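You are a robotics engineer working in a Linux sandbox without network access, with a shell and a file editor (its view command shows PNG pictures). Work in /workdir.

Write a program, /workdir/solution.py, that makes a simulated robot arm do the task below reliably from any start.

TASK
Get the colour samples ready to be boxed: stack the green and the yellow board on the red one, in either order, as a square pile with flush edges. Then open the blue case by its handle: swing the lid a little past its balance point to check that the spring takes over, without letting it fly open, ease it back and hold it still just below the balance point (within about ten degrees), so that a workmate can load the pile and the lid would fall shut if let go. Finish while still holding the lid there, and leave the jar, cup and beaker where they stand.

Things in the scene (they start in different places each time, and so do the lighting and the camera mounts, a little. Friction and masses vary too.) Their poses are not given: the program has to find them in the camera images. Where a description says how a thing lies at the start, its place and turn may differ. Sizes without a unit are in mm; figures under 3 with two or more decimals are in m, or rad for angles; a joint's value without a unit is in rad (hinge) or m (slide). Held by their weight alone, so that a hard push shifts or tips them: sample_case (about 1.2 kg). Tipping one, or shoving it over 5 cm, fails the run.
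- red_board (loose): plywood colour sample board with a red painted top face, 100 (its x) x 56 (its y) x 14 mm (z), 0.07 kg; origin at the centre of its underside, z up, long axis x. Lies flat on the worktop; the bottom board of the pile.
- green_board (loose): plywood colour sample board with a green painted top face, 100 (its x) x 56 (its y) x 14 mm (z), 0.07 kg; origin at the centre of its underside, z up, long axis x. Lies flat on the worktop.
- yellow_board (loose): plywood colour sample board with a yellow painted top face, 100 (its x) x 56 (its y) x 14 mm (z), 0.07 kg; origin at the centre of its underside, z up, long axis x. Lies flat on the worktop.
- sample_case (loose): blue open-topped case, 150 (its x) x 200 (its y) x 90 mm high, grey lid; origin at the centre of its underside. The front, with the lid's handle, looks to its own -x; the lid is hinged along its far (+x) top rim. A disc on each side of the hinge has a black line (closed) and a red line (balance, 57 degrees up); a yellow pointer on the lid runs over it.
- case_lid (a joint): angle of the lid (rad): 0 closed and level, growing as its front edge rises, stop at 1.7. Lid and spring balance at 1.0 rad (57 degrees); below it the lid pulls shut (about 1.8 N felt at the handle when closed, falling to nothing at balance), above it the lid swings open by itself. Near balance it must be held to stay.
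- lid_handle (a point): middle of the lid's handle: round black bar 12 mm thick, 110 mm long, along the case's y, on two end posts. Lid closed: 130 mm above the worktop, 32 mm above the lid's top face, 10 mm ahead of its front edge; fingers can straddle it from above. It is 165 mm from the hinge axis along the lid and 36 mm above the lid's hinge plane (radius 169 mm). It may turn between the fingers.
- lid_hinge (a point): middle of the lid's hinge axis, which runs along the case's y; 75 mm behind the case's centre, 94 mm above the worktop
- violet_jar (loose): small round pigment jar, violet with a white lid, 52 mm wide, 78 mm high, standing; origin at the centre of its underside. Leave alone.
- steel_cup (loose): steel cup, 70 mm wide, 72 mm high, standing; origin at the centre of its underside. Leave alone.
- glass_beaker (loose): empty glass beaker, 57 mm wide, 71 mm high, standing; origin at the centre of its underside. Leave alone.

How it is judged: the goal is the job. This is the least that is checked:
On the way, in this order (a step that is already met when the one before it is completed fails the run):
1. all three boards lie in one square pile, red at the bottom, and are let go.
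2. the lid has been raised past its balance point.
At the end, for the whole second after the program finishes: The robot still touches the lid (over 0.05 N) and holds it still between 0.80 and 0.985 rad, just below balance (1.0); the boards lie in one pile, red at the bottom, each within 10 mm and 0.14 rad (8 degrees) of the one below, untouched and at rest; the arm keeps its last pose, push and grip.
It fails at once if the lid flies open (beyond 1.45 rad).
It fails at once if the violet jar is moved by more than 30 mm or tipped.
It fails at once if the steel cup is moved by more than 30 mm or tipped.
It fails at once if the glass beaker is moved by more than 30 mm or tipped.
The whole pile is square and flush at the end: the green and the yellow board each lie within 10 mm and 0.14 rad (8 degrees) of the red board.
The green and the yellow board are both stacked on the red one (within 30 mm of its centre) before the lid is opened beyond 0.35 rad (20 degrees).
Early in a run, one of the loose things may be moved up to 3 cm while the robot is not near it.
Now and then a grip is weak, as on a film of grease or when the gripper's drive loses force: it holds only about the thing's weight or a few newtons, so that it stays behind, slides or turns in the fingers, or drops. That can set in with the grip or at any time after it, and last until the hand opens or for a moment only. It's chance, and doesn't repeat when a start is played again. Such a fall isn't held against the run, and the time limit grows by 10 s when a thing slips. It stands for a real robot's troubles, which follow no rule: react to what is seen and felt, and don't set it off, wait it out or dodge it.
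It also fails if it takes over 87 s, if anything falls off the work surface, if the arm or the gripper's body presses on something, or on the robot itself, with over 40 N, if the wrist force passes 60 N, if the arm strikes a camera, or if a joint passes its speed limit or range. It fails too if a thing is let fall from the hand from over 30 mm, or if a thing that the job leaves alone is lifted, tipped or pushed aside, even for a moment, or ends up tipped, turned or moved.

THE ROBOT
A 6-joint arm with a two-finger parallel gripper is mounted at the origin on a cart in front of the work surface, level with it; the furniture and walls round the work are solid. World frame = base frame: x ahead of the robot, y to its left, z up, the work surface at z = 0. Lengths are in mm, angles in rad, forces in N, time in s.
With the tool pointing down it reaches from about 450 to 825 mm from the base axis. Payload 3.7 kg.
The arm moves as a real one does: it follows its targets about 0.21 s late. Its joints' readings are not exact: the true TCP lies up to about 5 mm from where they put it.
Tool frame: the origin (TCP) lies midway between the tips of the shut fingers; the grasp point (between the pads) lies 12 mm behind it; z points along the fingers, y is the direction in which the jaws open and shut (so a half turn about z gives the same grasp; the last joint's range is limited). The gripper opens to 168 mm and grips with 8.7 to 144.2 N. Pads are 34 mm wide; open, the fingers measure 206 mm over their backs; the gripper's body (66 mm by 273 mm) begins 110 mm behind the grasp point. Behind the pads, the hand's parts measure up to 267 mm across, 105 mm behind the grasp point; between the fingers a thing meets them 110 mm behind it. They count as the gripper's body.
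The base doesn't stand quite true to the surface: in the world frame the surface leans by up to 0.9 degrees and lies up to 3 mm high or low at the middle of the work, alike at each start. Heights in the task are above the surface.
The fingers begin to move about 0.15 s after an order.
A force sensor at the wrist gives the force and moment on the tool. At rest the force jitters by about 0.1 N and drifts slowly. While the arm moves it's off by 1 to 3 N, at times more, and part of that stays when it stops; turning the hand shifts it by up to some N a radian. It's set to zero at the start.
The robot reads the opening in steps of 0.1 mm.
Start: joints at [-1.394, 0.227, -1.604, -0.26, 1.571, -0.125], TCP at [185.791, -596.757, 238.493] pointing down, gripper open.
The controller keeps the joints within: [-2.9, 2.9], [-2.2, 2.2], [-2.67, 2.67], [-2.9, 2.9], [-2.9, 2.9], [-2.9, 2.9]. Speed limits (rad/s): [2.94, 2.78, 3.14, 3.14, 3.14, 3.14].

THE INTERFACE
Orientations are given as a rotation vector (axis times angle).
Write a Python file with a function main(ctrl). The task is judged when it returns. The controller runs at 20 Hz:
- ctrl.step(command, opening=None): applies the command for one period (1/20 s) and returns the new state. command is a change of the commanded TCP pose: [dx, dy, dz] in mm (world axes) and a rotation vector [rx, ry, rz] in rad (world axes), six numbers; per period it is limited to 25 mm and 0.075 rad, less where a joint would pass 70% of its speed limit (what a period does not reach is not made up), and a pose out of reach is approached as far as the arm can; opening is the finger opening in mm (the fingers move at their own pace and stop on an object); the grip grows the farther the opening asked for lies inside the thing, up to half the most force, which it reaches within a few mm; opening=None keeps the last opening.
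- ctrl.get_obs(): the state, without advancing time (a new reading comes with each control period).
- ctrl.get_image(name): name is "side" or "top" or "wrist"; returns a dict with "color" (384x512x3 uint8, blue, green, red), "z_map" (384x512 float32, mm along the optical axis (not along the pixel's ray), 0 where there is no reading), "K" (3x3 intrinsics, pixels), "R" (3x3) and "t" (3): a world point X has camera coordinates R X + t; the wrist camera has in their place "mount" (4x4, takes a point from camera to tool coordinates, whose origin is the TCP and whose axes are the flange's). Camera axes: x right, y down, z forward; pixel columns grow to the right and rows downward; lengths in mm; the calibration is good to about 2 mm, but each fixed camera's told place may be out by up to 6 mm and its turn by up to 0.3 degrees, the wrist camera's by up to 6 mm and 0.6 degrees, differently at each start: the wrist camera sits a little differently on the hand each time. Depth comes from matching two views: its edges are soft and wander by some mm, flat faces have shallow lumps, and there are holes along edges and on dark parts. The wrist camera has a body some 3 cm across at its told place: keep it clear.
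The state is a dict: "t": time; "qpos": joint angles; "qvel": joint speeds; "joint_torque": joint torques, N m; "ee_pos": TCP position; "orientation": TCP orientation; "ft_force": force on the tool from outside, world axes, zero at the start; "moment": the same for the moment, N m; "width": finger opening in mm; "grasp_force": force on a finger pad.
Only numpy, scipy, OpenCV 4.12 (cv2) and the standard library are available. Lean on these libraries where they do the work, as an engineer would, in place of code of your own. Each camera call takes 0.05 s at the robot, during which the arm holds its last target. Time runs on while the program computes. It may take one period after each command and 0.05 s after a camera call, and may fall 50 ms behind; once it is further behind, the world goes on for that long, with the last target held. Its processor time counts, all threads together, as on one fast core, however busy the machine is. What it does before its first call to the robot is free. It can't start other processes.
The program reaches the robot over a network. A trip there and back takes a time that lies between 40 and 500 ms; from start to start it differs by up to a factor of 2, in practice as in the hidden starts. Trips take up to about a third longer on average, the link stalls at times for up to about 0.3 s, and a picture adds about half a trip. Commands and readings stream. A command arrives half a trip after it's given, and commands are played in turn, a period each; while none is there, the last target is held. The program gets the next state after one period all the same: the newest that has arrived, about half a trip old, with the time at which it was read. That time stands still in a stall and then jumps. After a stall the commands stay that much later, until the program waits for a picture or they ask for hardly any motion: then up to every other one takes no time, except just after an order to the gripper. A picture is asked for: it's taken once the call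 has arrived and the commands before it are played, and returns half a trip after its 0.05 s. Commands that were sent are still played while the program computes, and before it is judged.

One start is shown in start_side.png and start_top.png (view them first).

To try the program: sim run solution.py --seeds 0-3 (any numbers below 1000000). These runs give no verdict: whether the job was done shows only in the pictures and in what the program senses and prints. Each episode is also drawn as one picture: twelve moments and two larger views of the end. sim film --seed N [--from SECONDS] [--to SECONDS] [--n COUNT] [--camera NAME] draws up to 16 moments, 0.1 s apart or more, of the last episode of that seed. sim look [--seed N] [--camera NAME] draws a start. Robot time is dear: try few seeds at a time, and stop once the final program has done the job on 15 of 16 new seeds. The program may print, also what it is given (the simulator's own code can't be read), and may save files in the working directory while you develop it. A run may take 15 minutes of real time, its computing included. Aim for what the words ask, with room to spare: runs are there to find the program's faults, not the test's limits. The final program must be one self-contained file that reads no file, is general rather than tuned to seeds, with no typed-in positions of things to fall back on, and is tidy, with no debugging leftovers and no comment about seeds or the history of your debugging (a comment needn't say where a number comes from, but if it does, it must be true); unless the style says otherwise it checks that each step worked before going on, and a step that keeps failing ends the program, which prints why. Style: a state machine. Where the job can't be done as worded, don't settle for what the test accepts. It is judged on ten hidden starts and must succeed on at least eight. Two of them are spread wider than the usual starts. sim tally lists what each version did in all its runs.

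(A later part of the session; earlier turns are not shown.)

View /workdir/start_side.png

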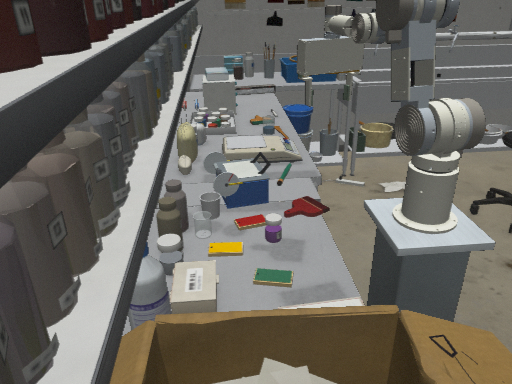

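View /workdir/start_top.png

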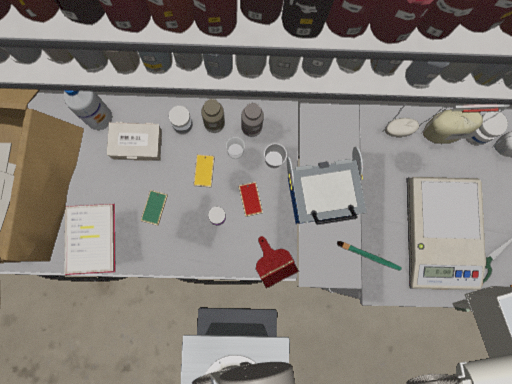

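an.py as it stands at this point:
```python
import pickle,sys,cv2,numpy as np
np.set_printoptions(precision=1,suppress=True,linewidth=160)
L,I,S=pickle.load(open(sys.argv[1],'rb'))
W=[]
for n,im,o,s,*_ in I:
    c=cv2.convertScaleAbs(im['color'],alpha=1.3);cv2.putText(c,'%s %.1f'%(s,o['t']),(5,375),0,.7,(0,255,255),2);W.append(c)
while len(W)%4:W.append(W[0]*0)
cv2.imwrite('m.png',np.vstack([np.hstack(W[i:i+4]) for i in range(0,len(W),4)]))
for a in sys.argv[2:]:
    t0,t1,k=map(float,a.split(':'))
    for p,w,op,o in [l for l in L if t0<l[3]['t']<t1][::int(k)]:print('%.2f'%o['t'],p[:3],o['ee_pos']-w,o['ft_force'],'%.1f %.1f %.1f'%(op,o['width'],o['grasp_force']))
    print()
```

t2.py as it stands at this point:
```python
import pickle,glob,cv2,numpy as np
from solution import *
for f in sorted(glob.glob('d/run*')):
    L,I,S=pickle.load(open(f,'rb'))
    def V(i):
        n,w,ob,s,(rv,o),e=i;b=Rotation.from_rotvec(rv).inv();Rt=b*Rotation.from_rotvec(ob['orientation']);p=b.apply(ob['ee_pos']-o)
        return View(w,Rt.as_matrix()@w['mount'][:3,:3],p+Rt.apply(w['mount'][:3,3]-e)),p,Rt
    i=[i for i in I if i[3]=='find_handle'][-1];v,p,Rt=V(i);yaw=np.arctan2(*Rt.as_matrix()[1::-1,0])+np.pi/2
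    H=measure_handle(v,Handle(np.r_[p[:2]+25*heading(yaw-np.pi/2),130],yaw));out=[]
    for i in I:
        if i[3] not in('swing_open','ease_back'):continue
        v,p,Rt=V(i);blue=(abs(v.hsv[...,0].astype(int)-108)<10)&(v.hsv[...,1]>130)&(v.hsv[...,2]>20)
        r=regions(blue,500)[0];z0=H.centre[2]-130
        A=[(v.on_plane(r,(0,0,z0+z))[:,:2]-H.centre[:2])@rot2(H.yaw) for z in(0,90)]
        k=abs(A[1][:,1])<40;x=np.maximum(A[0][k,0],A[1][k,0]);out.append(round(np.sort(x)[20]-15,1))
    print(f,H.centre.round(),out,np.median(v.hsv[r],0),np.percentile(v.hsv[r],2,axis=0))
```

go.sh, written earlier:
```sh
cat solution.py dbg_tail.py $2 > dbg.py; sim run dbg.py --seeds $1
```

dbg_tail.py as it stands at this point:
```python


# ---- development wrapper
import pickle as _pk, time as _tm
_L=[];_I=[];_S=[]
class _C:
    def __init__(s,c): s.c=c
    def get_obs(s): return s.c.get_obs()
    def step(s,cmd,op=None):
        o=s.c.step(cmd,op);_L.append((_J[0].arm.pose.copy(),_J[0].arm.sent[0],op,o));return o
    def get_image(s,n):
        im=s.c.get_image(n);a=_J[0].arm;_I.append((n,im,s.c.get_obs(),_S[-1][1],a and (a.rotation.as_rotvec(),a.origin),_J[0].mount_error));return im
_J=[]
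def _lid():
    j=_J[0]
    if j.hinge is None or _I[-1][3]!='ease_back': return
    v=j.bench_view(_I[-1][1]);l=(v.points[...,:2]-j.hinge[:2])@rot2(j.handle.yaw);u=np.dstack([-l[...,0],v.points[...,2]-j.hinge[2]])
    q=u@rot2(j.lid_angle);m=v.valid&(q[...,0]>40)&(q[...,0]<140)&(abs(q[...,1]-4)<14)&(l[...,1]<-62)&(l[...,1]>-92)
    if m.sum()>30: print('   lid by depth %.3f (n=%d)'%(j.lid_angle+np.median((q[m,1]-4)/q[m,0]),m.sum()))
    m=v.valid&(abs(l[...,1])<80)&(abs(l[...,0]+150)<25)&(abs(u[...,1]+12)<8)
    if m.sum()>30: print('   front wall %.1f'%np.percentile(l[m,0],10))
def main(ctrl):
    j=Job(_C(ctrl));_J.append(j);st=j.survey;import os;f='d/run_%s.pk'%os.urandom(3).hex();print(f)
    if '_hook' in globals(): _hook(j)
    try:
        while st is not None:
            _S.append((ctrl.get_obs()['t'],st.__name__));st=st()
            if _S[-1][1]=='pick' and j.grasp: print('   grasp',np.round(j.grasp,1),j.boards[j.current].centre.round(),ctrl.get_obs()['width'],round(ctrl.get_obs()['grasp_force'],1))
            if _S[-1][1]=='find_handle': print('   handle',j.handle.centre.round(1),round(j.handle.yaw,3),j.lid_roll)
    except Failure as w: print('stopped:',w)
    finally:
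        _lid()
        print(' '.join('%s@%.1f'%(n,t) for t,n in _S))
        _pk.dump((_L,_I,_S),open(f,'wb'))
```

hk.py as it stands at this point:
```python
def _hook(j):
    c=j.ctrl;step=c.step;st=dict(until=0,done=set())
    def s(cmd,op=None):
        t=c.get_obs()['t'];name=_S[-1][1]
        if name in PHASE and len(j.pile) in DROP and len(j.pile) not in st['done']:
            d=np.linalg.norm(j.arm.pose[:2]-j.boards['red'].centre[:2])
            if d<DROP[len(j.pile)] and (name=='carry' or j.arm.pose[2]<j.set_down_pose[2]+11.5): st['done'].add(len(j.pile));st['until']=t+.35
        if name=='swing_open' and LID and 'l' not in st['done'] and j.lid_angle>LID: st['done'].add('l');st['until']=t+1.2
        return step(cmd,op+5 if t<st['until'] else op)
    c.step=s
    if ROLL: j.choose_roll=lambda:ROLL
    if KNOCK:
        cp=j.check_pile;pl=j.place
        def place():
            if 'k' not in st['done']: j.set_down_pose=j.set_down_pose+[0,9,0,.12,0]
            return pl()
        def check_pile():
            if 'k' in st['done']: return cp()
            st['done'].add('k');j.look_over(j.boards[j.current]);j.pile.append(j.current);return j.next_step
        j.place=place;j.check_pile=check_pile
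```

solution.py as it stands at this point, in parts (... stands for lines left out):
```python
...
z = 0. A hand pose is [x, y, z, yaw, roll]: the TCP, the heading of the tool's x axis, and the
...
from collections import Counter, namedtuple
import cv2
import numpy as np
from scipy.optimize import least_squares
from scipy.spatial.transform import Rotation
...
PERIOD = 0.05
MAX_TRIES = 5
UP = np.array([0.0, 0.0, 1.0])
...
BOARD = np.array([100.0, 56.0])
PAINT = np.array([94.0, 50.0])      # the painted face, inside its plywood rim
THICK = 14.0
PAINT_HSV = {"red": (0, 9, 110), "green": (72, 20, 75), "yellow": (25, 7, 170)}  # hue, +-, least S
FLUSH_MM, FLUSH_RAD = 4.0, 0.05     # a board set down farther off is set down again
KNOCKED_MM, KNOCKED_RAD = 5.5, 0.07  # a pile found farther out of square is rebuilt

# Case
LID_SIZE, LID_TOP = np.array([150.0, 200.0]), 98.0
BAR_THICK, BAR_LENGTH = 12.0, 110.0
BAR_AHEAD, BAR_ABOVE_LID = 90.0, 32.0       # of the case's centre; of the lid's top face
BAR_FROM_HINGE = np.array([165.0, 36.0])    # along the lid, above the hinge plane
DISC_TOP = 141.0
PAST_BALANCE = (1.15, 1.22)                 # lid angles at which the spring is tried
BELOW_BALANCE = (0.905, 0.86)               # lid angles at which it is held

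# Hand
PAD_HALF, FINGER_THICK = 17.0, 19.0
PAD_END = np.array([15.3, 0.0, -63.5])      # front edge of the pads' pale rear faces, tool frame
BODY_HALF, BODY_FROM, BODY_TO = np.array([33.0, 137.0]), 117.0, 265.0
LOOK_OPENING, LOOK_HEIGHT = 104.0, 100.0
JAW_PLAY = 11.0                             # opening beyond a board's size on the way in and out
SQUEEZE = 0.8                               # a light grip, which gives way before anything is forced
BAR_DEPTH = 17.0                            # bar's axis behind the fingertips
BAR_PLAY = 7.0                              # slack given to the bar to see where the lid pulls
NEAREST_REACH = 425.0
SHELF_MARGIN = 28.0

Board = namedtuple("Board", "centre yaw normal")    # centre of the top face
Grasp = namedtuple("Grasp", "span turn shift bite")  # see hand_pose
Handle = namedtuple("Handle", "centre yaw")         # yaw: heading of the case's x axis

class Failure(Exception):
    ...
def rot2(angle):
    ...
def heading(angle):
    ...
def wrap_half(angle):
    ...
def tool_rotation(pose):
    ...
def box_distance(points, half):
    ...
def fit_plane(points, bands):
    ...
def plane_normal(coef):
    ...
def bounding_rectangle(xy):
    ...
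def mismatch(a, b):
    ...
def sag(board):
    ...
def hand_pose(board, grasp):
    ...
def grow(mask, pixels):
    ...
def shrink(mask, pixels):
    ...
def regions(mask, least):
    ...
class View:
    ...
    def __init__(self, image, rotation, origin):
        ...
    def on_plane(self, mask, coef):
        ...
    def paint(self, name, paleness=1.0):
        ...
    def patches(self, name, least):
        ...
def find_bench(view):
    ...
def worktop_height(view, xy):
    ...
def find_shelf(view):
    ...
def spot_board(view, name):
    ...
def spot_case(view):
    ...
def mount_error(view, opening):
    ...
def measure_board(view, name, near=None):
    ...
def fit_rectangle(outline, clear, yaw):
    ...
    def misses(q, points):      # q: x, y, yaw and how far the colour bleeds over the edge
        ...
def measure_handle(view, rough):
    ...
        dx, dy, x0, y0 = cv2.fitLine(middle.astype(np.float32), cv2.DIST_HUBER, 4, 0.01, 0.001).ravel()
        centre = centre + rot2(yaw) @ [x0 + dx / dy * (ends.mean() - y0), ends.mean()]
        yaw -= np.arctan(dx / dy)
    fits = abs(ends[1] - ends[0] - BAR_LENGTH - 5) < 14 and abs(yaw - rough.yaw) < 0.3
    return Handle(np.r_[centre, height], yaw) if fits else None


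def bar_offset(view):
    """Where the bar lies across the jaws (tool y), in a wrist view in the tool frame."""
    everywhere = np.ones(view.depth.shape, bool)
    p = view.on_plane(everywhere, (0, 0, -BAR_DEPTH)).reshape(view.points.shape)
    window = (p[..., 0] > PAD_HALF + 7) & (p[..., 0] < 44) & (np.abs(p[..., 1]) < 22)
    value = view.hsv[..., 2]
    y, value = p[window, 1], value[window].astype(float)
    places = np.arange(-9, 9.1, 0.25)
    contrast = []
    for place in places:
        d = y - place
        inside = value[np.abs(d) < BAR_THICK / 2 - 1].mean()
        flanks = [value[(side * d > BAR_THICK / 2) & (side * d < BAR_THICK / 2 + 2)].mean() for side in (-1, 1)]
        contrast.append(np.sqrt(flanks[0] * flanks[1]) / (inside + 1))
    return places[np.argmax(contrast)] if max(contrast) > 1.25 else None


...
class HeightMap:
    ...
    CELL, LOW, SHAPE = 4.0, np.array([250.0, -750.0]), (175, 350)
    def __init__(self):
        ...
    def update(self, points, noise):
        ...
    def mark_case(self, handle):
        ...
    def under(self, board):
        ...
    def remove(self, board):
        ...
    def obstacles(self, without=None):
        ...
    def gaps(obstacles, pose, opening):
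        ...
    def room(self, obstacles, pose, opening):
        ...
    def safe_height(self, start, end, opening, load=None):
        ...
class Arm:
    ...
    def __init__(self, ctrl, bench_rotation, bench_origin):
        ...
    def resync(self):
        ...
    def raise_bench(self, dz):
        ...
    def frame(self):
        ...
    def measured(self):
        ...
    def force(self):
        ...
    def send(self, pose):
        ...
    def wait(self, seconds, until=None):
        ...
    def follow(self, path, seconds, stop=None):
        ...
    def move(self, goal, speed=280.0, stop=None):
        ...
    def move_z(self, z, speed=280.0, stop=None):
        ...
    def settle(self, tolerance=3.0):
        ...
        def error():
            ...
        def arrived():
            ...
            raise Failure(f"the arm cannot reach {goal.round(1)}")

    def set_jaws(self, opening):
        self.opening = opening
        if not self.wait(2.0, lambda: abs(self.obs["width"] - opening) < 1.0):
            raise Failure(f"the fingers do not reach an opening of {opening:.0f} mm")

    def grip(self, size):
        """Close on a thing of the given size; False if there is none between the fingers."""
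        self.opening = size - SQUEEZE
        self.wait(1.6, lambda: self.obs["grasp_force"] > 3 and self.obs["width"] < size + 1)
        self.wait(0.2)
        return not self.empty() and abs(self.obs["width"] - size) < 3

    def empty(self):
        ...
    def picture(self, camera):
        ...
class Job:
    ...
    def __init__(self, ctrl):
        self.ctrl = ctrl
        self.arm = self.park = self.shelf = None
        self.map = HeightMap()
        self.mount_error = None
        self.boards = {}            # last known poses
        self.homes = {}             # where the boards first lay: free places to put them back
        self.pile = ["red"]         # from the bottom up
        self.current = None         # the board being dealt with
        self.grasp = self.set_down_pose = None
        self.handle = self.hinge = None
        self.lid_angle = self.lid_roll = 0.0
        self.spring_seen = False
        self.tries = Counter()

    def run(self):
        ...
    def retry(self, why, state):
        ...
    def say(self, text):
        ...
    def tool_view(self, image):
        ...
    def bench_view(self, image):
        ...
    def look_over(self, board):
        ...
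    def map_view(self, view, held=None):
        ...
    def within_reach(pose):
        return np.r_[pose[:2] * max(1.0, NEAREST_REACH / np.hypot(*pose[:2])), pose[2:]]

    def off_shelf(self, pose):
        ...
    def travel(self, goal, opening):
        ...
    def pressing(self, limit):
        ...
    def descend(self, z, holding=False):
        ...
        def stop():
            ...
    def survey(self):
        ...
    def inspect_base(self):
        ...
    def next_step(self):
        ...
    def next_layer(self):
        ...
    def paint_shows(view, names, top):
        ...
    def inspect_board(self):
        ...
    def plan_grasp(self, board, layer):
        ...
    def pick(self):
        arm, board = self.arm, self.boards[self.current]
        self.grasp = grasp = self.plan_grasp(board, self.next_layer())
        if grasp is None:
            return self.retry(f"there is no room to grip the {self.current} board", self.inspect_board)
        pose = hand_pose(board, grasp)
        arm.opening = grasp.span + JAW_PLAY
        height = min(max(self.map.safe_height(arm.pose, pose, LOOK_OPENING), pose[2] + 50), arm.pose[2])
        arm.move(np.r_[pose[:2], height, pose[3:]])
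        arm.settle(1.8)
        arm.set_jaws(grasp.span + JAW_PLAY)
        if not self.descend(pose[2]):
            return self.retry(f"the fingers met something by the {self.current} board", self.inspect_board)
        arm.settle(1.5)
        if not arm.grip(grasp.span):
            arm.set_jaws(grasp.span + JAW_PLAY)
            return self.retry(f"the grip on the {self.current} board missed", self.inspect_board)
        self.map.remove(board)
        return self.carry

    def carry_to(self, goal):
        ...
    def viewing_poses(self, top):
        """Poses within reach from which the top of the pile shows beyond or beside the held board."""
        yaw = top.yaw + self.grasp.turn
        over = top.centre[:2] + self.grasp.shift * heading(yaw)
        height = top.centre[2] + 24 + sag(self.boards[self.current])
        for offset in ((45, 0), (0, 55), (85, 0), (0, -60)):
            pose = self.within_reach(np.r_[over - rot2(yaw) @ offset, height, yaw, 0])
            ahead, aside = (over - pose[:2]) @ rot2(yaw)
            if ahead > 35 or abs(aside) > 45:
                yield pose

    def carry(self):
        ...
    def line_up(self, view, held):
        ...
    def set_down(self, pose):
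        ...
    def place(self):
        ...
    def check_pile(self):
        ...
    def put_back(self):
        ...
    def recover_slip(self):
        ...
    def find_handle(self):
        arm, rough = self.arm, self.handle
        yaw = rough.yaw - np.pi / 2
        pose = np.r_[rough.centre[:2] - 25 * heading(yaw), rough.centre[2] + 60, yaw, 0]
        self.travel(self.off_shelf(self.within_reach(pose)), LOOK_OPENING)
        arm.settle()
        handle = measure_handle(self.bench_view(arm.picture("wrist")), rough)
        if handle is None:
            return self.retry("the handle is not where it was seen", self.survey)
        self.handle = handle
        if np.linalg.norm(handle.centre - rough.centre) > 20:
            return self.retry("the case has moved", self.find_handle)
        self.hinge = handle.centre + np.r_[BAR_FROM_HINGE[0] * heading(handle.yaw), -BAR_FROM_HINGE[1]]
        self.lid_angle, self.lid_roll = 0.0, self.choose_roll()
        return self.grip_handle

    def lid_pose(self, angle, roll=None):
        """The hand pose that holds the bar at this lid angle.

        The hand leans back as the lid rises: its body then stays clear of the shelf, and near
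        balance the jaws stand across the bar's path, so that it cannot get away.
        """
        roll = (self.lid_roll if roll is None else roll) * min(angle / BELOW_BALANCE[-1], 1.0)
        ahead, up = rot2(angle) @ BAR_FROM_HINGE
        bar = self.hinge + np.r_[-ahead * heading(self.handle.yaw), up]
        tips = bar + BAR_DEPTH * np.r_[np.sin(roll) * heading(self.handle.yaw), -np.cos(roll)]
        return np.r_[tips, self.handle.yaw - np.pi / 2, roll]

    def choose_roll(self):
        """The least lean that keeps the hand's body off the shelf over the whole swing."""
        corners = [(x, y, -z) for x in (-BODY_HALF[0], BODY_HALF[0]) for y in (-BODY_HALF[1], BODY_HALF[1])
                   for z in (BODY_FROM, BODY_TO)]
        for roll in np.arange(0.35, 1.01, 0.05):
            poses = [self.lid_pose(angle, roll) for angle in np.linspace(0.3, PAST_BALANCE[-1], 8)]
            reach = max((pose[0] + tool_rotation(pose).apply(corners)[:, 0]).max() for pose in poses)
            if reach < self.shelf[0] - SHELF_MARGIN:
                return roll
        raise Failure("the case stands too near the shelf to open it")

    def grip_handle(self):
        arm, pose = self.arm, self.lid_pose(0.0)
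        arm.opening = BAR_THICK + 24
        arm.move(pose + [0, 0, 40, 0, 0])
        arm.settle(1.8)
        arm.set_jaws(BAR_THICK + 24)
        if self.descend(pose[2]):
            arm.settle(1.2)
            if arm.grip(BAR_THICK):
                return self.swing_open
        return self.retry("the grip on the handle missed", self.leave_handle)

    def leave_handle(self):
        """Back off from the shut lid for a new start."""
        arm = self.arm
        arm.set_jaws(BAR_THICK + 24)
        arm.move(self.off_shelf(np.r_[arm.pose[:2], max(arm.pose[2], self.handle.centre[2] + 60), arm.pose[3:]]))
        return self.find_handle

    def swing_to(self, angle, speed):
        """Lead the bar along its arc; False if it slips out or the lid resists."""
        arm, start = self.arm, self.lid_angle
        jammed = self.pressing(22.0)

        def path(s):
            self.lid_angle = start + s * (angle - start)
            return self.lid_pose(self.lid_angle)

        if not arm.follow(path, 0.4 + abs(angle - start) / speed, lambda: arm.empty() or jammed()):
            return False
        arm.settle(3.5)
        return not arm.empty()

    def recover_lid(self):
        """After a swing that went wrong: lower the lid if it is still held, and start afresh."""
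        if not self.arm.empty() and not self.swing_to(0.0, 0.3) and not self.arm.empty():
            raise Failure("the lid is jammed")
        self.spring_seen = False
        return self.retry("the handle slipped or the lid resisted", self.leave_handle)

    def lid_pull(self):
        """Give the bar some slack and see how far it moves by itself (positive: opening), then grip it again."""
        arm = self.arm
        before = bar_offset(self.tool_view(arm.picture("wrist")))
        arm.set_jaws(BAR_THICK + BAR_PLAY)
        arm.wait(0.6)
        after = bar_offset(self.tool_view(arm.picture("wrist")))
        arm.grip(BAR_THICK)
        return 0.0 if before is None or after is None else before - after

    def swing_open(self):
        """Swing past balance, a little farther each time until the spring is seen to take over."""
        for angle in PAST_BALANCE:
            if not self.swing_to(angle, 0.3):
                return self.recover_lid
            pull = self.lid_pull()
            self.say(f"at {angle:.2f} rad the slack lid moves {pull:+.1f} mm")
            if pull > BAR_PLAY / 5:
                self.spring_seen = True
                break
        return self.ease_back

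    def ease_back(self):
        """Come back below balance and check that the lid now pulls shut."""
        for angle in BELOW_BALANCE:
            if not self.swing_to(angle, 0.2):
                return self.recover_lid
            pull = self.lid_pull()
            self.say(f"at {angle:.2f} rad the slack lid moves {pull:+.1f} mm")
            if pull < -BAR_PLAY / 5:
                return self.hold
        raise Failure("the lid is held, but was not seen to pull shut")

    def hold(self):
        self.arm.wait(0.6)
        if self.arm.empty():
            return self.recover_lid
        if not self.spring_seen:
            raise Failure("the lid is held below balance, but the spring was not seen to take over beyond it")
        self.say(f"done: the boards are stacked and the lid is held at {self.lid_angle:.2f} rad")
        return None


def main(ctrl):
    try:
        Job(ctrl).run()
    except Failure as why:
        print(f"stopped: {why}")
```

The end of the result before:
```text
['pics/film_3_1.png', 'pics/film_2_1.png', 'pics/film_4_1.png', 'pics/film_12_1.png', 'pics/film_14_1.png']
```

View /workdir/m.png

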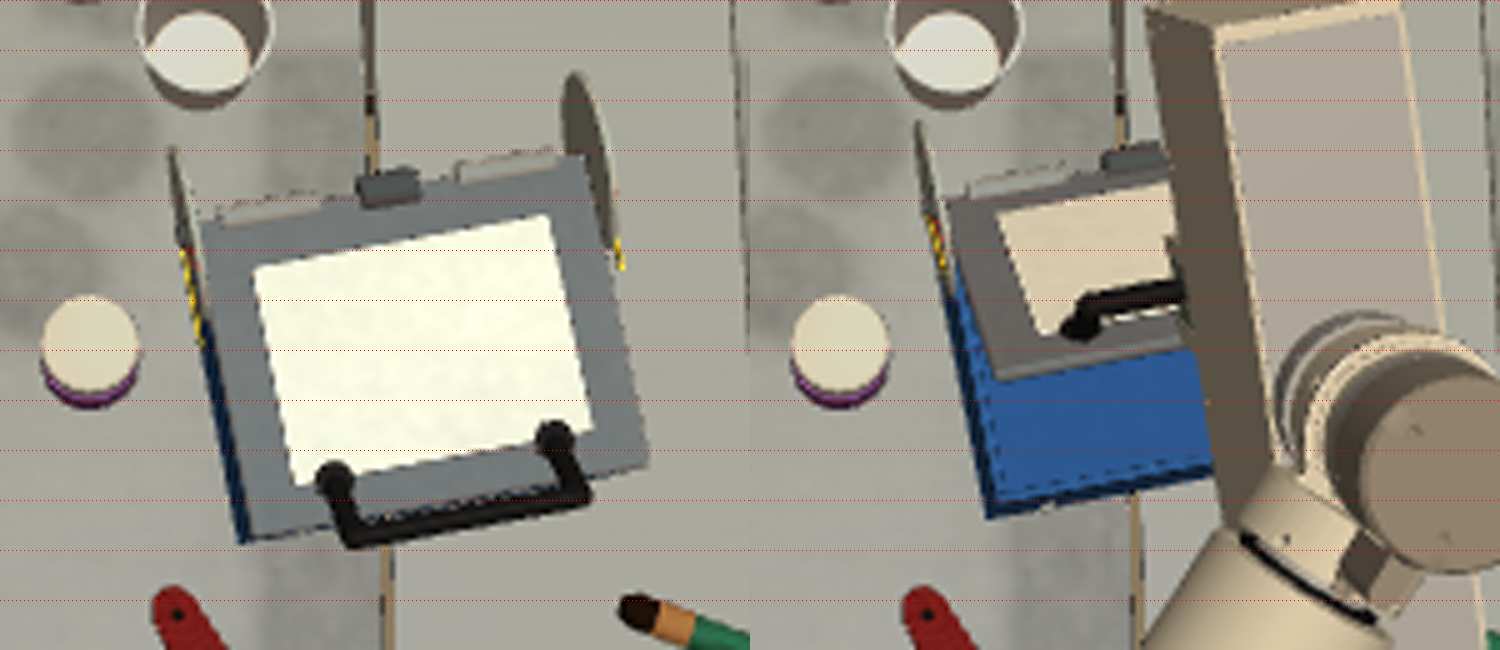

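```bash
cd /workdir; python3 - <<'E'
s=open('solution.py').read()
def rep(a,b):
    global s
    assert s.count(a)==1,a
    s=s.replace(a,b)
def between(a,b,new):
    global s
    i=s.index(a);j=s.index(b,i);s=s[:i]+new+s[j:]
rep("((45, 0), (0, 55), (85, 0), (0, -60))","((45, 0), (0, 68), (85, 0), (0, -75))")
between("SQUEEZE = 0.8","NEAREST_REACH",'''BOARD_SQUEEZE, BAR_SQUEEZE = 0.8, 0.55      # light grips, which give way before anything is forced
BAR_DEPTH = 24.0                            # bar's axis behind the fingertips, lid shut
CAGE_ANGLE = 0.47                           # lid angle from which the jaws stand in the bar's way
CAGE_PLAY = 1.5                             # slack that lets the bar turn freely between the jaws
TEST_PLAY = 6.5                             # slack given to the bar to see which way the lid pulls
''')
rep("def grip(self, size)","def grip(self, size, squeeze)");rep("size - SQUEEZE","size - squeeze")
rep("arm.grip(grasp.span)","arm.grip(grasp.span, BOARD_SQUEEZE)")
rep("BAR_THICK, BAR_LENGTH =","CASE_DEPTH, CASE_HEIGHT = 150.0, 90.0\nBAR_THICK, BAR_LENGTH =")
rep('''def bar_offset(view):
    """Where the bar lies across the jaws (tool y), in a wrist view in the tool frame."""''','''def case_shift(view, handle):
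    """How far the open case has slid along its x axis, from the outline of its blue front wall."""
    blue = shrink((np.abs(view.hsv[..., 0].astype(np.int16) - 107) < 9) & (view.hsv[..., 1] > 125), 1)
    foot = handle.centre[2] - BAR_ABOVE_LID - LID_TOP
    low, high = ((view.on_plane(grow(blue, 1), (0, 0, foot + z))[:, :2] - handle.centre[:2]) @ rot2(handle.yaw)
                 for z in (0, CASE_HEIGHT))
    # The wall's foot and rim both lie at or behind the outermost rays that meet the case.
    ahead = np.maximum(low[:, 0], high[:, 0]) - (BAR_AHEAD - CASE_DEPTH / 2)
    ahead = np.sort(ahead[(np.abs(low[:, 1]) < 85) & (np.abs(high[:, 1]) < 85) & (np.abs(ahead) < 60)])
    return ahead[40] if len(ahead) > 300 else None


def bar_offset(view, depth):
    """Where the bar lies across the jaws (tool y), in a wrist view in the tool frame."""''')
rep("(0, 0, -BAR_DEPTH))","(0, 0, -depth))")
rep("        self.handle = self.hinge = None\n","        self.handle = None          # its pose with the lid shut\n")
rep("        self.hinge = handle.centre + np.r_[BAR_FROM_HINGE[0] * heading(handle.yaw), -BAR_FROM_HINGE[1]]\n","")
between("    def lid_pose(","    def choose_roll",'''    def lid_hold(self, angle, final_roll):
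        """The hand's roll and the bar's depth between the fingers at this lid angle.

        The hand leans back as the lid rises: its body then stays clear of the shelf, and the jaws
        come to stand across the bar's path, so that it cannot get away. As the bar turns it rolls
        down the front pad; the hand must allow for that, or it drags the case along.
        """
        roll = final_roll * min(angle / BELOW_BALANCE[-1], 1.0)
        return roll, BAR_DEPTH - BAR_THICK / 2 * (angle + roll)

    def lid_pose(self, angle, final_roll=None):
        """The hand pose that holds the bar at this lid angle."""
        roll, depth = self.lid_hold(angle, self.lid_roll if final_roll is None else final_roll)
        ahead, up = rot2(angle) @ BAR_FROM_HINGE - BAR_FROM_HINGE
        back = depth * np.sin(roll) - ahead
        tips = self.handle.centre + np.r_[back * heading(self.handle.yaw), up - depth * np.cos(roll)]
        return np.r_[tips, self.handle.yaw - np.pi / 2, roll]

''')
rep('''            if arm.grip(BAR_THICK):
                return self.swing_open''','''            if arm.grip(BAR_THICK, BAR_SQUEEZE):
                return self.lift_lid''')
between("    def swing_to(","\n\ndef main",'''    def swing_to(self, angle, speed):
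        """Lead the bar along its arc; False if it slips out of the grip or the lid resists."""
        arm, start = self.arm, self.lid_angle
        jammed, gripped = self.pressing(12.0), arm.opening < BAR_THICK

        def path(s):
            self.lid_angle = start + s * (angle - start)
            return self.lid_pose(self.lid_angle)

        def stop():
            return jammed() or (gripped and arm.empty())

        if not arm.follow(path, 0.4 + abs(angle - start) / speed, stop):
            return False
        arm.settle(3.0)
        return not stop()

    def follow_case(self, image):
        """Allow for the case having slid; returns how far it has, or None if it is not in sight."""
        shift = case_shift(self.bench_view(image), self.handle)
        if shift is not None:
            self.handle = self.handle._replace(centre=self.handle.centre + np.r_[shift * heading(self.handle.yaw), 0])
            self.lid_roll = max(self.lid_roll, self.choose_roll())
            self.arm.move(self.lid_pose(self.lid_angle), speed=30.0)
        return shift

    def restart_lid(self):
        """Lower the lid, if it is still between the fingers, and start afresh."""
        self.spring_seen = False
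        if self.arm.grip(BAR_THICK, BAR_SQUEEZE) and not self.swing_to(0.0, 0.35):
            if self.lid_angle > CAGE_ANGLE and not self.arm.empty():
                raise Failure("the lid is jammed")
        return self.leave_handle

    def lift_lid(self):
        """Raise the lid by the grip's friction until the jaws cage the bar."""
        if not self.swing_to(CAGE_ANGLE, 0.3):
            return self.retry("the handle slipped out", self.restart_lid)
        shift = case_shift(self.bench_view(self.arm.picture("wrist")), self.handle)
        if shift is None or abs(shift) > 8:
            return self.retry("the handle slid in the fingers and dragged the case", self.restart_lid)
        return self.swing_open

    def try_lid_at(self, angle, speed):
        """Bring the caged lid to an angle, give it slack and see which way it goes by itself.

        Returns the bar's travel from the middle of the jaws (positive: opening), or None on a mishap.
        """
        arm = self.arm
        arm.opening = BAR_THICK + CAGE_PLAY
        arm.wait(0.2)
        if not self.swing_to(angle, speed):
            return None
        for _ in range(3):
            arm.set_jaws(BAR_THICK + TEST_PLAY)
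            arm.wait(0.6)
            image = arm.picture("wrist")
            offset = bar_offset(self.tool_view(image), self.lid_hold(angle, self.lid_roll)[1])
            shift = None if offset is None else self.follow_case(image)
            if shift is None:
                return None
            if abs(shift) < 6:
                self.say(f"at {angle:.2f} rad the slack lid moves {-offset:+.1f} mm")
                return -offset
        return None

    def swing_open(self):
        """Swing past balance, and a little farther if the spring is not seen to take over."""
        for angle in PAST_BALANCE:
            travel = self.try_lid_at(angle, 0.3)
            if travel is None:
                return self.retry("the lid did not follow the hand", self.restart_lid)
            if travel > TEST_PLAY / 3:
                self.spring_seen = True
                break
        return self.ease_back

    def ease_back(self):
        """Come back below balance and check that the lid now pulls shut."""
        for angle in BELOW_BALANCE:
            travel = self.try_lid_at(angle, 0.2)
            if travel is None:
                return self.retry("the lid did not follow the hand", self.restart_lid)
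            if travel < -TEST_PLAY / 3:
                return self.hold
        self.arm.grip(BAR_THICK, BAR_SQUEEZE)
        raise Failure("the lid is held, but was not seen to pull shut")

    def hold(self):
        arm = self.arm
        if not arm.grip(BAR_THICK, BAR_SQUEEZE) or arm.wait(0.6, arm.empty):
            return self.retry("the handle is not between the fingers", self.restart_lid)
        if not self.spring_seen:
            raise Failure("the lid is held below balance, but the spring was not seen to take over beyond it")
        self.say(f"done: the boards are stacked and the lid is held at {self.lid_angle:.2f} rad")
        return None
''')
open('solution.py','w').write(s)
t=open('dbg_tail.py').read()
i=t.index("def _lid():");j=t.index("def main")
t=t[:i]+'''_cs=case_shift
def case_shift(v,h):
    r=_cs(v,h);print('   case shift',r and round(r,1),_S[-1][1]);return r
def _lid():
    j=_J[0]
    if _S[-1][1]!='hold': return
    v=j.bench_view(j.arm.picture('wrist'));h=j.handle;l=(v.points[...,:2]-h.centre[:2])@rot2(h.yaw);u=np.dstack([165-l[...,0],v.points[...,2]-h.centre[2]+36])
    q=u@rot2(j.lid_angle);m=v.valid&(q[...,0]>25)&(q[...,0]<115)&(abs(q[...,1]-4)<14)&(l[...,1]<-15)&(l[...,1]>-90)&(v.hsv[...,2]>50)
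    if m.sum()>300:
        c=fit_plane(np.c_[q[m,0],l[m,1],q[m,1]],(8,3,2));print('   lid slope %.3f (n=%d) off %.1f'%(j.lid_angle+c[0],m.sum(),c[2]+c[0]*70-c[1]*50-4))
'''+t[j:]
open('dbg_tail.py','w').write(t)
E
sed -i 's/ -e "slack lid moves \[+-\]3"//' go.sh; sed -i "s/name=='swing_open'/name=='lift_lid'/" hk.py; rm d/run*; sh go.sh 1-2
```

```text
seed 1: ran (53.94 s, 0.61 s of it while the program computed)
  peaks (forces smoothed over 0.04 s; joint_speed as a share of its limit): {'wrist_N': 3.19, 'joint_speed': 0.42}
    d/run_317b45.pk
       grasp [100.   -1.6   0.    9.7] [548. 149.  14.] 99.86399999999999 27.1
     19.4 s: the yellow board lies on the pile, 0.4 mm and 0.0 degrees off
       grasp [56.   0.   0.   9.5] [562. 233.  14.] 55.772000000000006 27.0
     33.0 s: the green board lies on the pile, 0.3 mm and 0.1 degrees off
       handle [ 475.6 -207.7  133.5] 0.161 0.35
       case shift 5.5 lift_lid
       case shift 4.7 swing_open
     47.4 s: at 1.15 rad the slack lid moves +3.0 mm
       case shift 3.9 ease_back
     51.0 s: at 0.91 rad the slack lid moves -3.0 mm
     52.3 s: done: the boards are stacked and the lid is held at 0.91 rad
       lid slope 0.933 (n=1494) off -0.5
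    survey@0.0 inspect_base@0.2 next_step@3.8 inspect_board@3.8 pick@5.4 carry@10.5 place@12.6 check_pile@16.1 next_step@19.4 inspect_board@19.4 pick@21.5 carry@25.2 place@27.9 check_pile@31.4 next_step@33.1 find_handle@33.1 grip_handle@36.3 lift_lid@40.1 swing_open@42.6 ease_back@47.4 hold@51.0
seed 2: ran (53.43 s, 0.61 s of it while the program computed)
  peaks (forces smoothed over 0.04 s; joint_speed as a share of its limit): {'wrist_N': 4.45, 'joint_speed': 0.34}
    d/run_b3b2d1.pk
       grasp [56.   0.   0.   9.6] [551. 302.  14.] 55.772000000000006 26.8
     17.7 s: the yellow board lies on the pile, 0.8 mm and 0.0 degrees off
       grasp [56.   0.   0.   9.7] [668. 169.  14.] 55.772000000000006 27.0
     31.6 s: the green board lies on the pile, 0.7 mm and 0.2 degrees off
       handle [ 498.  -283.   132.8] -0.222 0.39999999999999997
       case shift 1.6 lift_lid
       case shift 1.6 swing_open
     47.0 s: at 1.15 rad the slack lid moves +2.8 mm
       case shift 0.2 ease_back
     50.6 s: at 0.91 rad the slack lid moves -3.2 mm
     51.9 s: done: the boards are stacked and the lid is held at 0.91 rad
       lid slope 0.909 (n=1788) off 0.9
    survey@0.0 inspect_base@0.3 next_step@4.0 inspect_board@4.0 pick@6.2 carry@10.0 place@12.6 check_pile@15.9 next_step@17.7 inspect_board@17.7 pick@19.9 carry@23.4 place@26.3 check_pile@29.8 next_step@31.6 find_handle@31.6 grip_handle@35.0 lift_lid@39.6 swing_open@42.2 ease_back@47.0 hold@50.6
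seed 1 drawn, picture: /workdir/pics/film_30_1.png
seed 2 drawn, picture: /workdir/pics/film_30_2.png
2 run
```

```bash
cd /workdir; python3 an.py d/run_317b45.pk 39.8:52:4; python3 -c "
import cv2,numpy as np,pickle
def c(f): return cv2.resize(cv2.imread('pics/'+f)[675+150:675+280,880:1030],None,fx=5,fy=5,interpolation=cv2.INTER_CUBIC)
a,b=c('film_2_1.png'),c('film_30_1.png')
for y in range(0,650,50):a[y,::4]=b[y,::4]=(0,0,255)
L,I,S=pickle.load(open('d/run_317b45.pk','rb'))
cv2.imwrite('m.png',np.vstack([np.hstack([a,b]),np.hstack([i[1]['color'][:,:500] for i in I[-4:-1]])]))"
```

View /workdir/m.png

```text
39.82 [ 475.6 -207.7  109.5] [ 0.1 -0.5  0.6] [ 2.4  0.6 -0.4] 11.4 12.0 1.4
40.02 [ 475.6 -207.7  109.5] [ 0.2 -0.4  0.6] [ 1.5 -0.3 -0.7] 11.4 11.7 7.3
40.22 [ 475.8 -207.7  110.1] [-0.  -0.5 -0. ] [ 1.6 -0.3 -0.5] 11.4 11.7 7.3
40.41 [ 476.9 -207.5  114.4] [-1.2 -0.6 -4.4] [ 2.2 -0.9 -0.7] 11.4 11.7 7.3
40.60 [ 479.3 -207.1  122.1] [-3.1 -0.5 -9.8] [-0.2 -1.2 -2.7] 11.4 11.7 7.6
40.81 [ 482.9 -206.5  132.1] [ -4.6  -0.9 -12.7] [-1.8 -0.3 -2. ] 11.4 11.7 9.1
41.02 [ 487.7 -205.8  143.3] [ -6.1  -1.2 -14.3] [-2.  -0.  -1.8] 11.4 11.7 10.6
41.22 [ 493.3 -204.9  154.6] [ -7.4  -1.5 -14.9] [-1.7 -1.1 -2.2] 11.4 11.7 11.3
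41.42 [ 499.4 -203.9  165.2] [ -8.5  -1.5 -14.6] [-2.3 -1.3 -1.1] 11.4 11.7 11.3
41.61 [ 505.2 -202.9  174. ] [ -8.9  -1.3 -13.5] [-2.1 -1.2 -1.4] 11.4 11.7 11.4
41.81 [ 510.  -202.2  180.6] [ -9.1  -1.4 -12.6] [-2.9 -1.1 -1.3] 11.4 11.7 11.3
42.00 [ 512.7 -201.7  184.2] [-6.9 -1.2 -9.1] [-2.6  0.1 -0.7] 11.4 11.7 11.4
42.21 [ 513.1 -201.7  184.6] [-2.7 -0.6 -3.2] [-1.9  0.2 -0.9] 11.4 11.7 11.4
42.42 [ 513.1 -201.7  184.6] [-0.4 -0.3 -0.2] [-1.5  0.7 -1.6] 11.4 11.7 11.3
42.85 [ 513.1 -201.7  184.6] [ 0.1 -0.3  0.4] [-0.8  0.9 -2.5] 13.5 11.7 11.3
43.06 [ 513.8 -201.5  185.5] [-0.4 -0.6  0. ] [-1.3  0.  -0.9] 13.5 13.4 0.5
43.26 [ 516.7 -201.1  189. ] [-3.1 -1.1 -3.2] [-1.6  0.3 -1.2] 13.5 13.6 0.7
43.44 [ 521.6 -200.3  194.6] [-6.3 -1.6 -6.8] [-2.8  0.2 -0.1] 13.5 13.6 1.1
43.66 [ 528.4 -199.2  201.8] [-8.7 -2.  -8.7] [-2.9 -0.9  0.9] 13.5 13.6 1.4
43.86 [ 536.9 -197.8  209.7] [-11.1  -2.3 -10.2] [-3.2 -0.5  0.7] 13.5 13.6 1.3
44.06 [ 546.7 -196.2  217.8] [-13.1  -2.6 -10.5] [-2.5  0.   0.6] 13.5 13.6 1.0
44.26 [ 557.4 -194.5  225.6] [-14.7  -3.1  -9.9] [-3.4  0.4  1.1] 13.5 13.6 1.0
44.46 [ 568.4 -192.7  232.4] [-15.4  -3.2  -9.3] [-1.7 -0.6  0.9] 13.5 13.6 0.7
44.66 [ 579.1 -191.   237.9] [-15.4  -3.   -8.1] [-2.1 -0.  -0.3] 13.5 13.4 0.5
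44.84 [ 589.1 -189.3  242.2] [-14.9  -2.8  -6.2] [-0.2 -0.8 -0.1] 13.5 13.4 0.3
45.06 [ 597.8 -187.9  245.3] [-12.4  -2.1  -4.2] [-0.5 -0.2  0.2] 13.5 13.4 0.1
45.25 [ 604.4 -186.9  247.4] [-10.4  -1.9  -3. ] [-0.4  0.1  0.3] 13.5 13.4 0.0
45.43 [ 608.5 -186.2  248.5] [-7.6 -1.6 -1.7] [ 0.  -0.   0.5] 13.5 13.4 0.2
45.66 [ 609.5 -186.   248.7] [-2.7 -0.8 -0.3] [ 0.4 -0.1 -0.2] 13.5 13.4 0.2
45.85 [ 609.5 -186.   248.7] [-0.5 -0.5  0.3] [ 0.2  0.1 -0.1] 13.5 13.4 0.2
46.06 [ 609.5 -186.   248.7] [-0.1 -0.5  0.6] [0.  0.2 0.1] 18.5 13.4 0.2
46.18 [ 609.5 -186.   248.7] [ 0.  -0.5  0.6] [0.  0.1 0.1] 18.5 13.4 0.2
46.45 [ 609.5 -186.   248.7] [ 0.  -0.5  0.5] [ 0.  -0.2  0. ] 18.5 18.4 0.3
46.65 [ 609.5 -186.   248.7] [ 0.  -0.5  0.5] [ 0.2 -0.3 -0. ] 18.5 18.5 0.3
46.85 [ 609.5 -186.   248.7] [ 0.1 -0.5  0.5] [ 0.1 -0.4 -0. ] 18.5 18.5 0.3
47.29 [ 610.  -186.   248.8] [-0.5 -0.6  0.5] [ 0.2 -0.4  0.1] 18.5 18.5 0.3
47.50 [ 614.6 -185.2  249.3] [-3.8 -1.   1.1] [ 1.2 -0.   0.9] 13.5 18.5 0.2
47.69 [ 614.6 -185.2  249.3] [-1.2 -0.3  0.3] [-0.1  0.2  0.8] 13.5 18.5 0.4
47.87 [ 613.  -185.5  248.9] [ 1.2 -0.3  0.4] [0.4 0.4 0.3] 13.5 13.9 0.3
48.09 [ 608.8 -186.1  247.7] [5.1 0.4 1.3] [ 0.9 -0.4  1.3] 13.5 13.4 0.4
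48.30 [ 602.9 -187.1  245.9] [7.6 0.8 2.4] [ 0.6 -0.2  0. ] 13.5 13.4 0.3
48.48 [ 596.1 -188.2  243.5] [9.7 1.  3.8] [ 0.  -0.2  0.8] 13.5 13.4 0.3
48.70 [ 589.3 -189.3  240.7] [9.6 1.  4.4] [ 0.1 -0.3  0.5] 13.5 13.4 0.2
48.89 [ 583.3 -190.3  238. ] [9.1 0.9 4.5] [ 0.  -0.3  0.7] 13.5 13.4 0.1
49.08 [ 578.9 -191.   235.8] [7.4 0.6 4.1] [-0.3 -0.5  0.7] 13.5 13.4 0.0
49.30 [ 576.7 -191.3  234.6] [4.2 0.1 2.6] [-0.1 -0.4  0.3] 13.5 13.4 0.0
49.50 [ 576.6 -191.4  234.6] [ 1.2 -0.3  1.1] [-0.5 -0.2  0. ] 13.5 13.4 0.1
49.70 [ 576.6 -191.4  234.6] [ 0.3 -0.5  0.6] [-0.4 -0.6  0.1] 18.5 13.4 0.1
49.89 [ 576.6 -191.4  234.6] [ 0.1 -0.4  0.5] [-0.5 -0.5  0.3] 18.5 13.4 0.1
50.09 [ 576.6 -191.4  234.6] [ 0.1 -0.3  0.5] [-0.4 -0.3  0.2] 18.5 18.2 0.2
50.29 [ 576.6 -191.4  234.6] [ 0.1 -0.4  0.5] [-0.6 -0.1  0. ] 18.5 18.5 0.1
50.48 [ 576.6 -191.4  234.6] [ 0.1 -0.4  0.5] [-0.5 -0.1  0.1] 18.5 18.5 0.1
50.94 [ 576.6 -191.4  234.6] [ 0.1 -0.4  0.5] [-0.5 -0.   0.2] 18.5 18.5 0.1
51.14 [ 580.5 -190.7  234.6] [-3.7 -1.   0.5] [-0.7 -0.1 -0. ] 11.4 18.5 0.2
51.34 [ 580.5 -190.7  234.6] [-1.2 -0.7  0.6] [-0.9 -0.3  0.5] 11.4 16.8 0.3
51.53 [ 580.5 -190.7  234.6] [-0.2 -0.3  0.3] [-0.  -0.2 -0.7] 11.4 11.7 11.2
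51.74 [ 580.5 -190.7  234.6] [-0.1 -0.3  0.4] [ 0.   0.2 -1.6] 11.4 11.7 11.7
51.94 [ 580.5 -190.7  234.6] [ 0.  -0.3  0.4] [ 0.1  0.4 -2. ] 11.4 11.7 11.7
```

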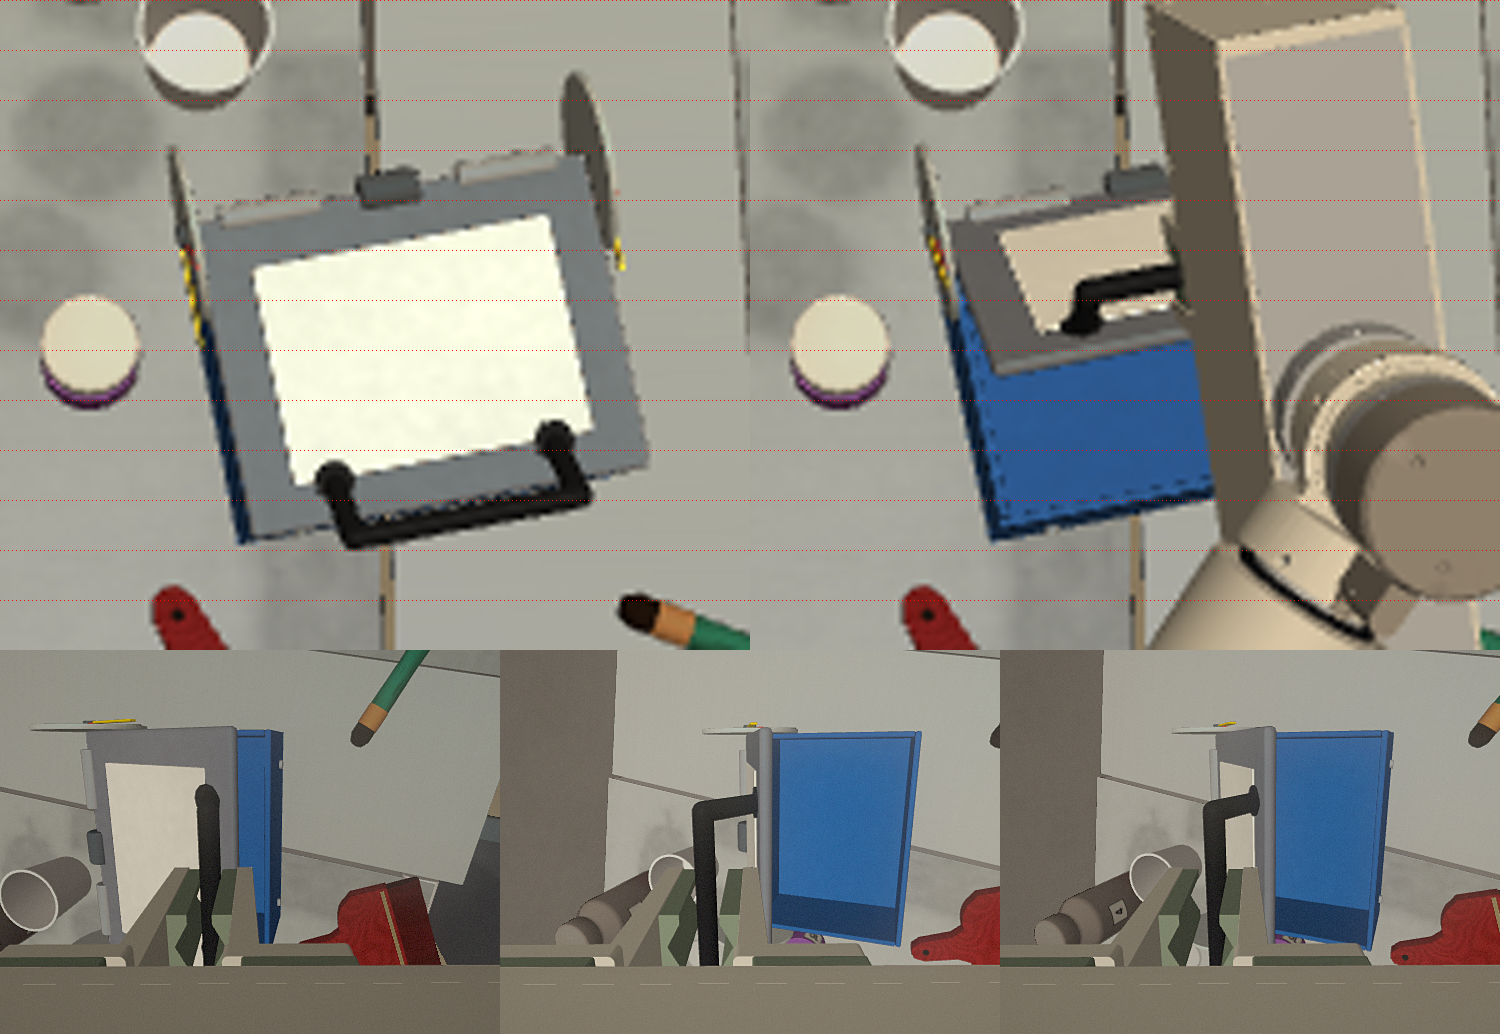

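```bash
cd /workdir; cat > t2.py <<'E'
import pickle,glob,cv2,numpy as np,sys
from solution import *
np.set_printoptions(precision=1,suppress=True,linewidth=170)
O=[]
for f in sorted(glob.glob('d/run*')):
    L,I,S=pickle.load(open(f,'rb'))
    def V(i):
        n,w,ob,s,(rv,o),e=i;b=Rotation.from_rotvec(rv).inv();Rt=b*Rotation.from_rotvec(ob['orientation']);p=b.apply(ob['ee_pos']-o)
        return View(w,Rt.as_matrix()@w['mount'][:3,:3],p+Rt.apply(w['mount'][:3,3]-e)),p,Rt
    i=[i for i in I if i[3]=='find_handle'][-1];v,p,Rt=V(i);yaw=np.arctan2(*Rt.as_matrix()[1::-1,0])+np.pi/2
    H=measure_handle(v,Handle(np.r_[p[:2]+25*heading(yaw-np.pi/2),130],yaw));row=[]
    for i in I:
        if i[3] not in('lift_lid','swing_open','ease_back'):continue
        v,p,Rt=V(i);blue=grow(shrink((abs(v.hsv[...,0].astype(int)-107)<9)&(v.hsv[...,1]>125),1),1);z0=H.centre[2]-130
        A=[(v.on_plane(blue,(0,0,z0+z))[:,:2]-H.centre[:2])@rot2(H.yaw) for z in(0,90)]
        k=abs(A[1][:,1])<85
        P=v.points[v.valid&~grow(blue,5)];P=P[(abs(P[:,2]-z0)<12)&(np.linalg.norm(P[:,:2]-H.centre[:2],axis=1)<200)];c=fit_plane(P-[*H.centre[:2],0],(6,3,2))
        print(f,i[3],round(case_shift(v,H),1),'cam',(v.origin[:2]-H.centre[:2])@rot2(H.yaw),v.origin[2].round(),'low',np.sort(A[0][k,0])[40].round(1)-15,'high',np.sort(A[1][k,0])[40].round(1)-15,'z0',z0.round(1),c*[1000,1000,1])
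        c=v.colour.copy();c[blue&~shrink(blue,1)]=(0,0,255);row.append(cv2.resize(c[60:320,200:460],None,fx=2,fy=2,interpolation=cv2.INTER_NEAREST))
    O.append(np.hstack(row[:3]))
cv2.imwrite('m.png',np.vstack(O[:2]))
E
python3 t2.py
```

View /workdir/m.png

```text
d/run_317b45.pk lift_lid 5.5 cam [-27.3 -90.4] 394.0 low 5.0 high -5.9 z0 3.5 [10.9  0.8  1.1]
d/run_317b45.pk swing_open 4.7 cam [ 38.  -90.5] 446.0 low -0.5 high 4.300000000000001 z0 3.5 [11.1  1.7  0.9]
d/run_317b45.pk ease_back 8.5 cam [ -4.9 -90.5] 426.0 low 7.300000000000001 high 1.5 z0 3.5 [11.4  1.8  1. ]
d/run_b3b2d1.pk lift_lid 1.6 cam [-27.8 -92.1] 395.0 low 1.5 high -8.7 z0 2.8 [-1.  -1.1  1.8]
d/run_b3b2d1.pk swing_open 1.6 cam [ 33.  -92.2] 444.0 low -2.8000000000000007 high 1.5 z0 2.8 [-1.2  0.9  2.5]
d/run_b3b2d1.pk ease_back 1.9 cam [ -3.8 -92.1] 429.0 low 1.8000000000000007 high -2.5 z0 2.8 [-0.4  1.1  2.3]
```

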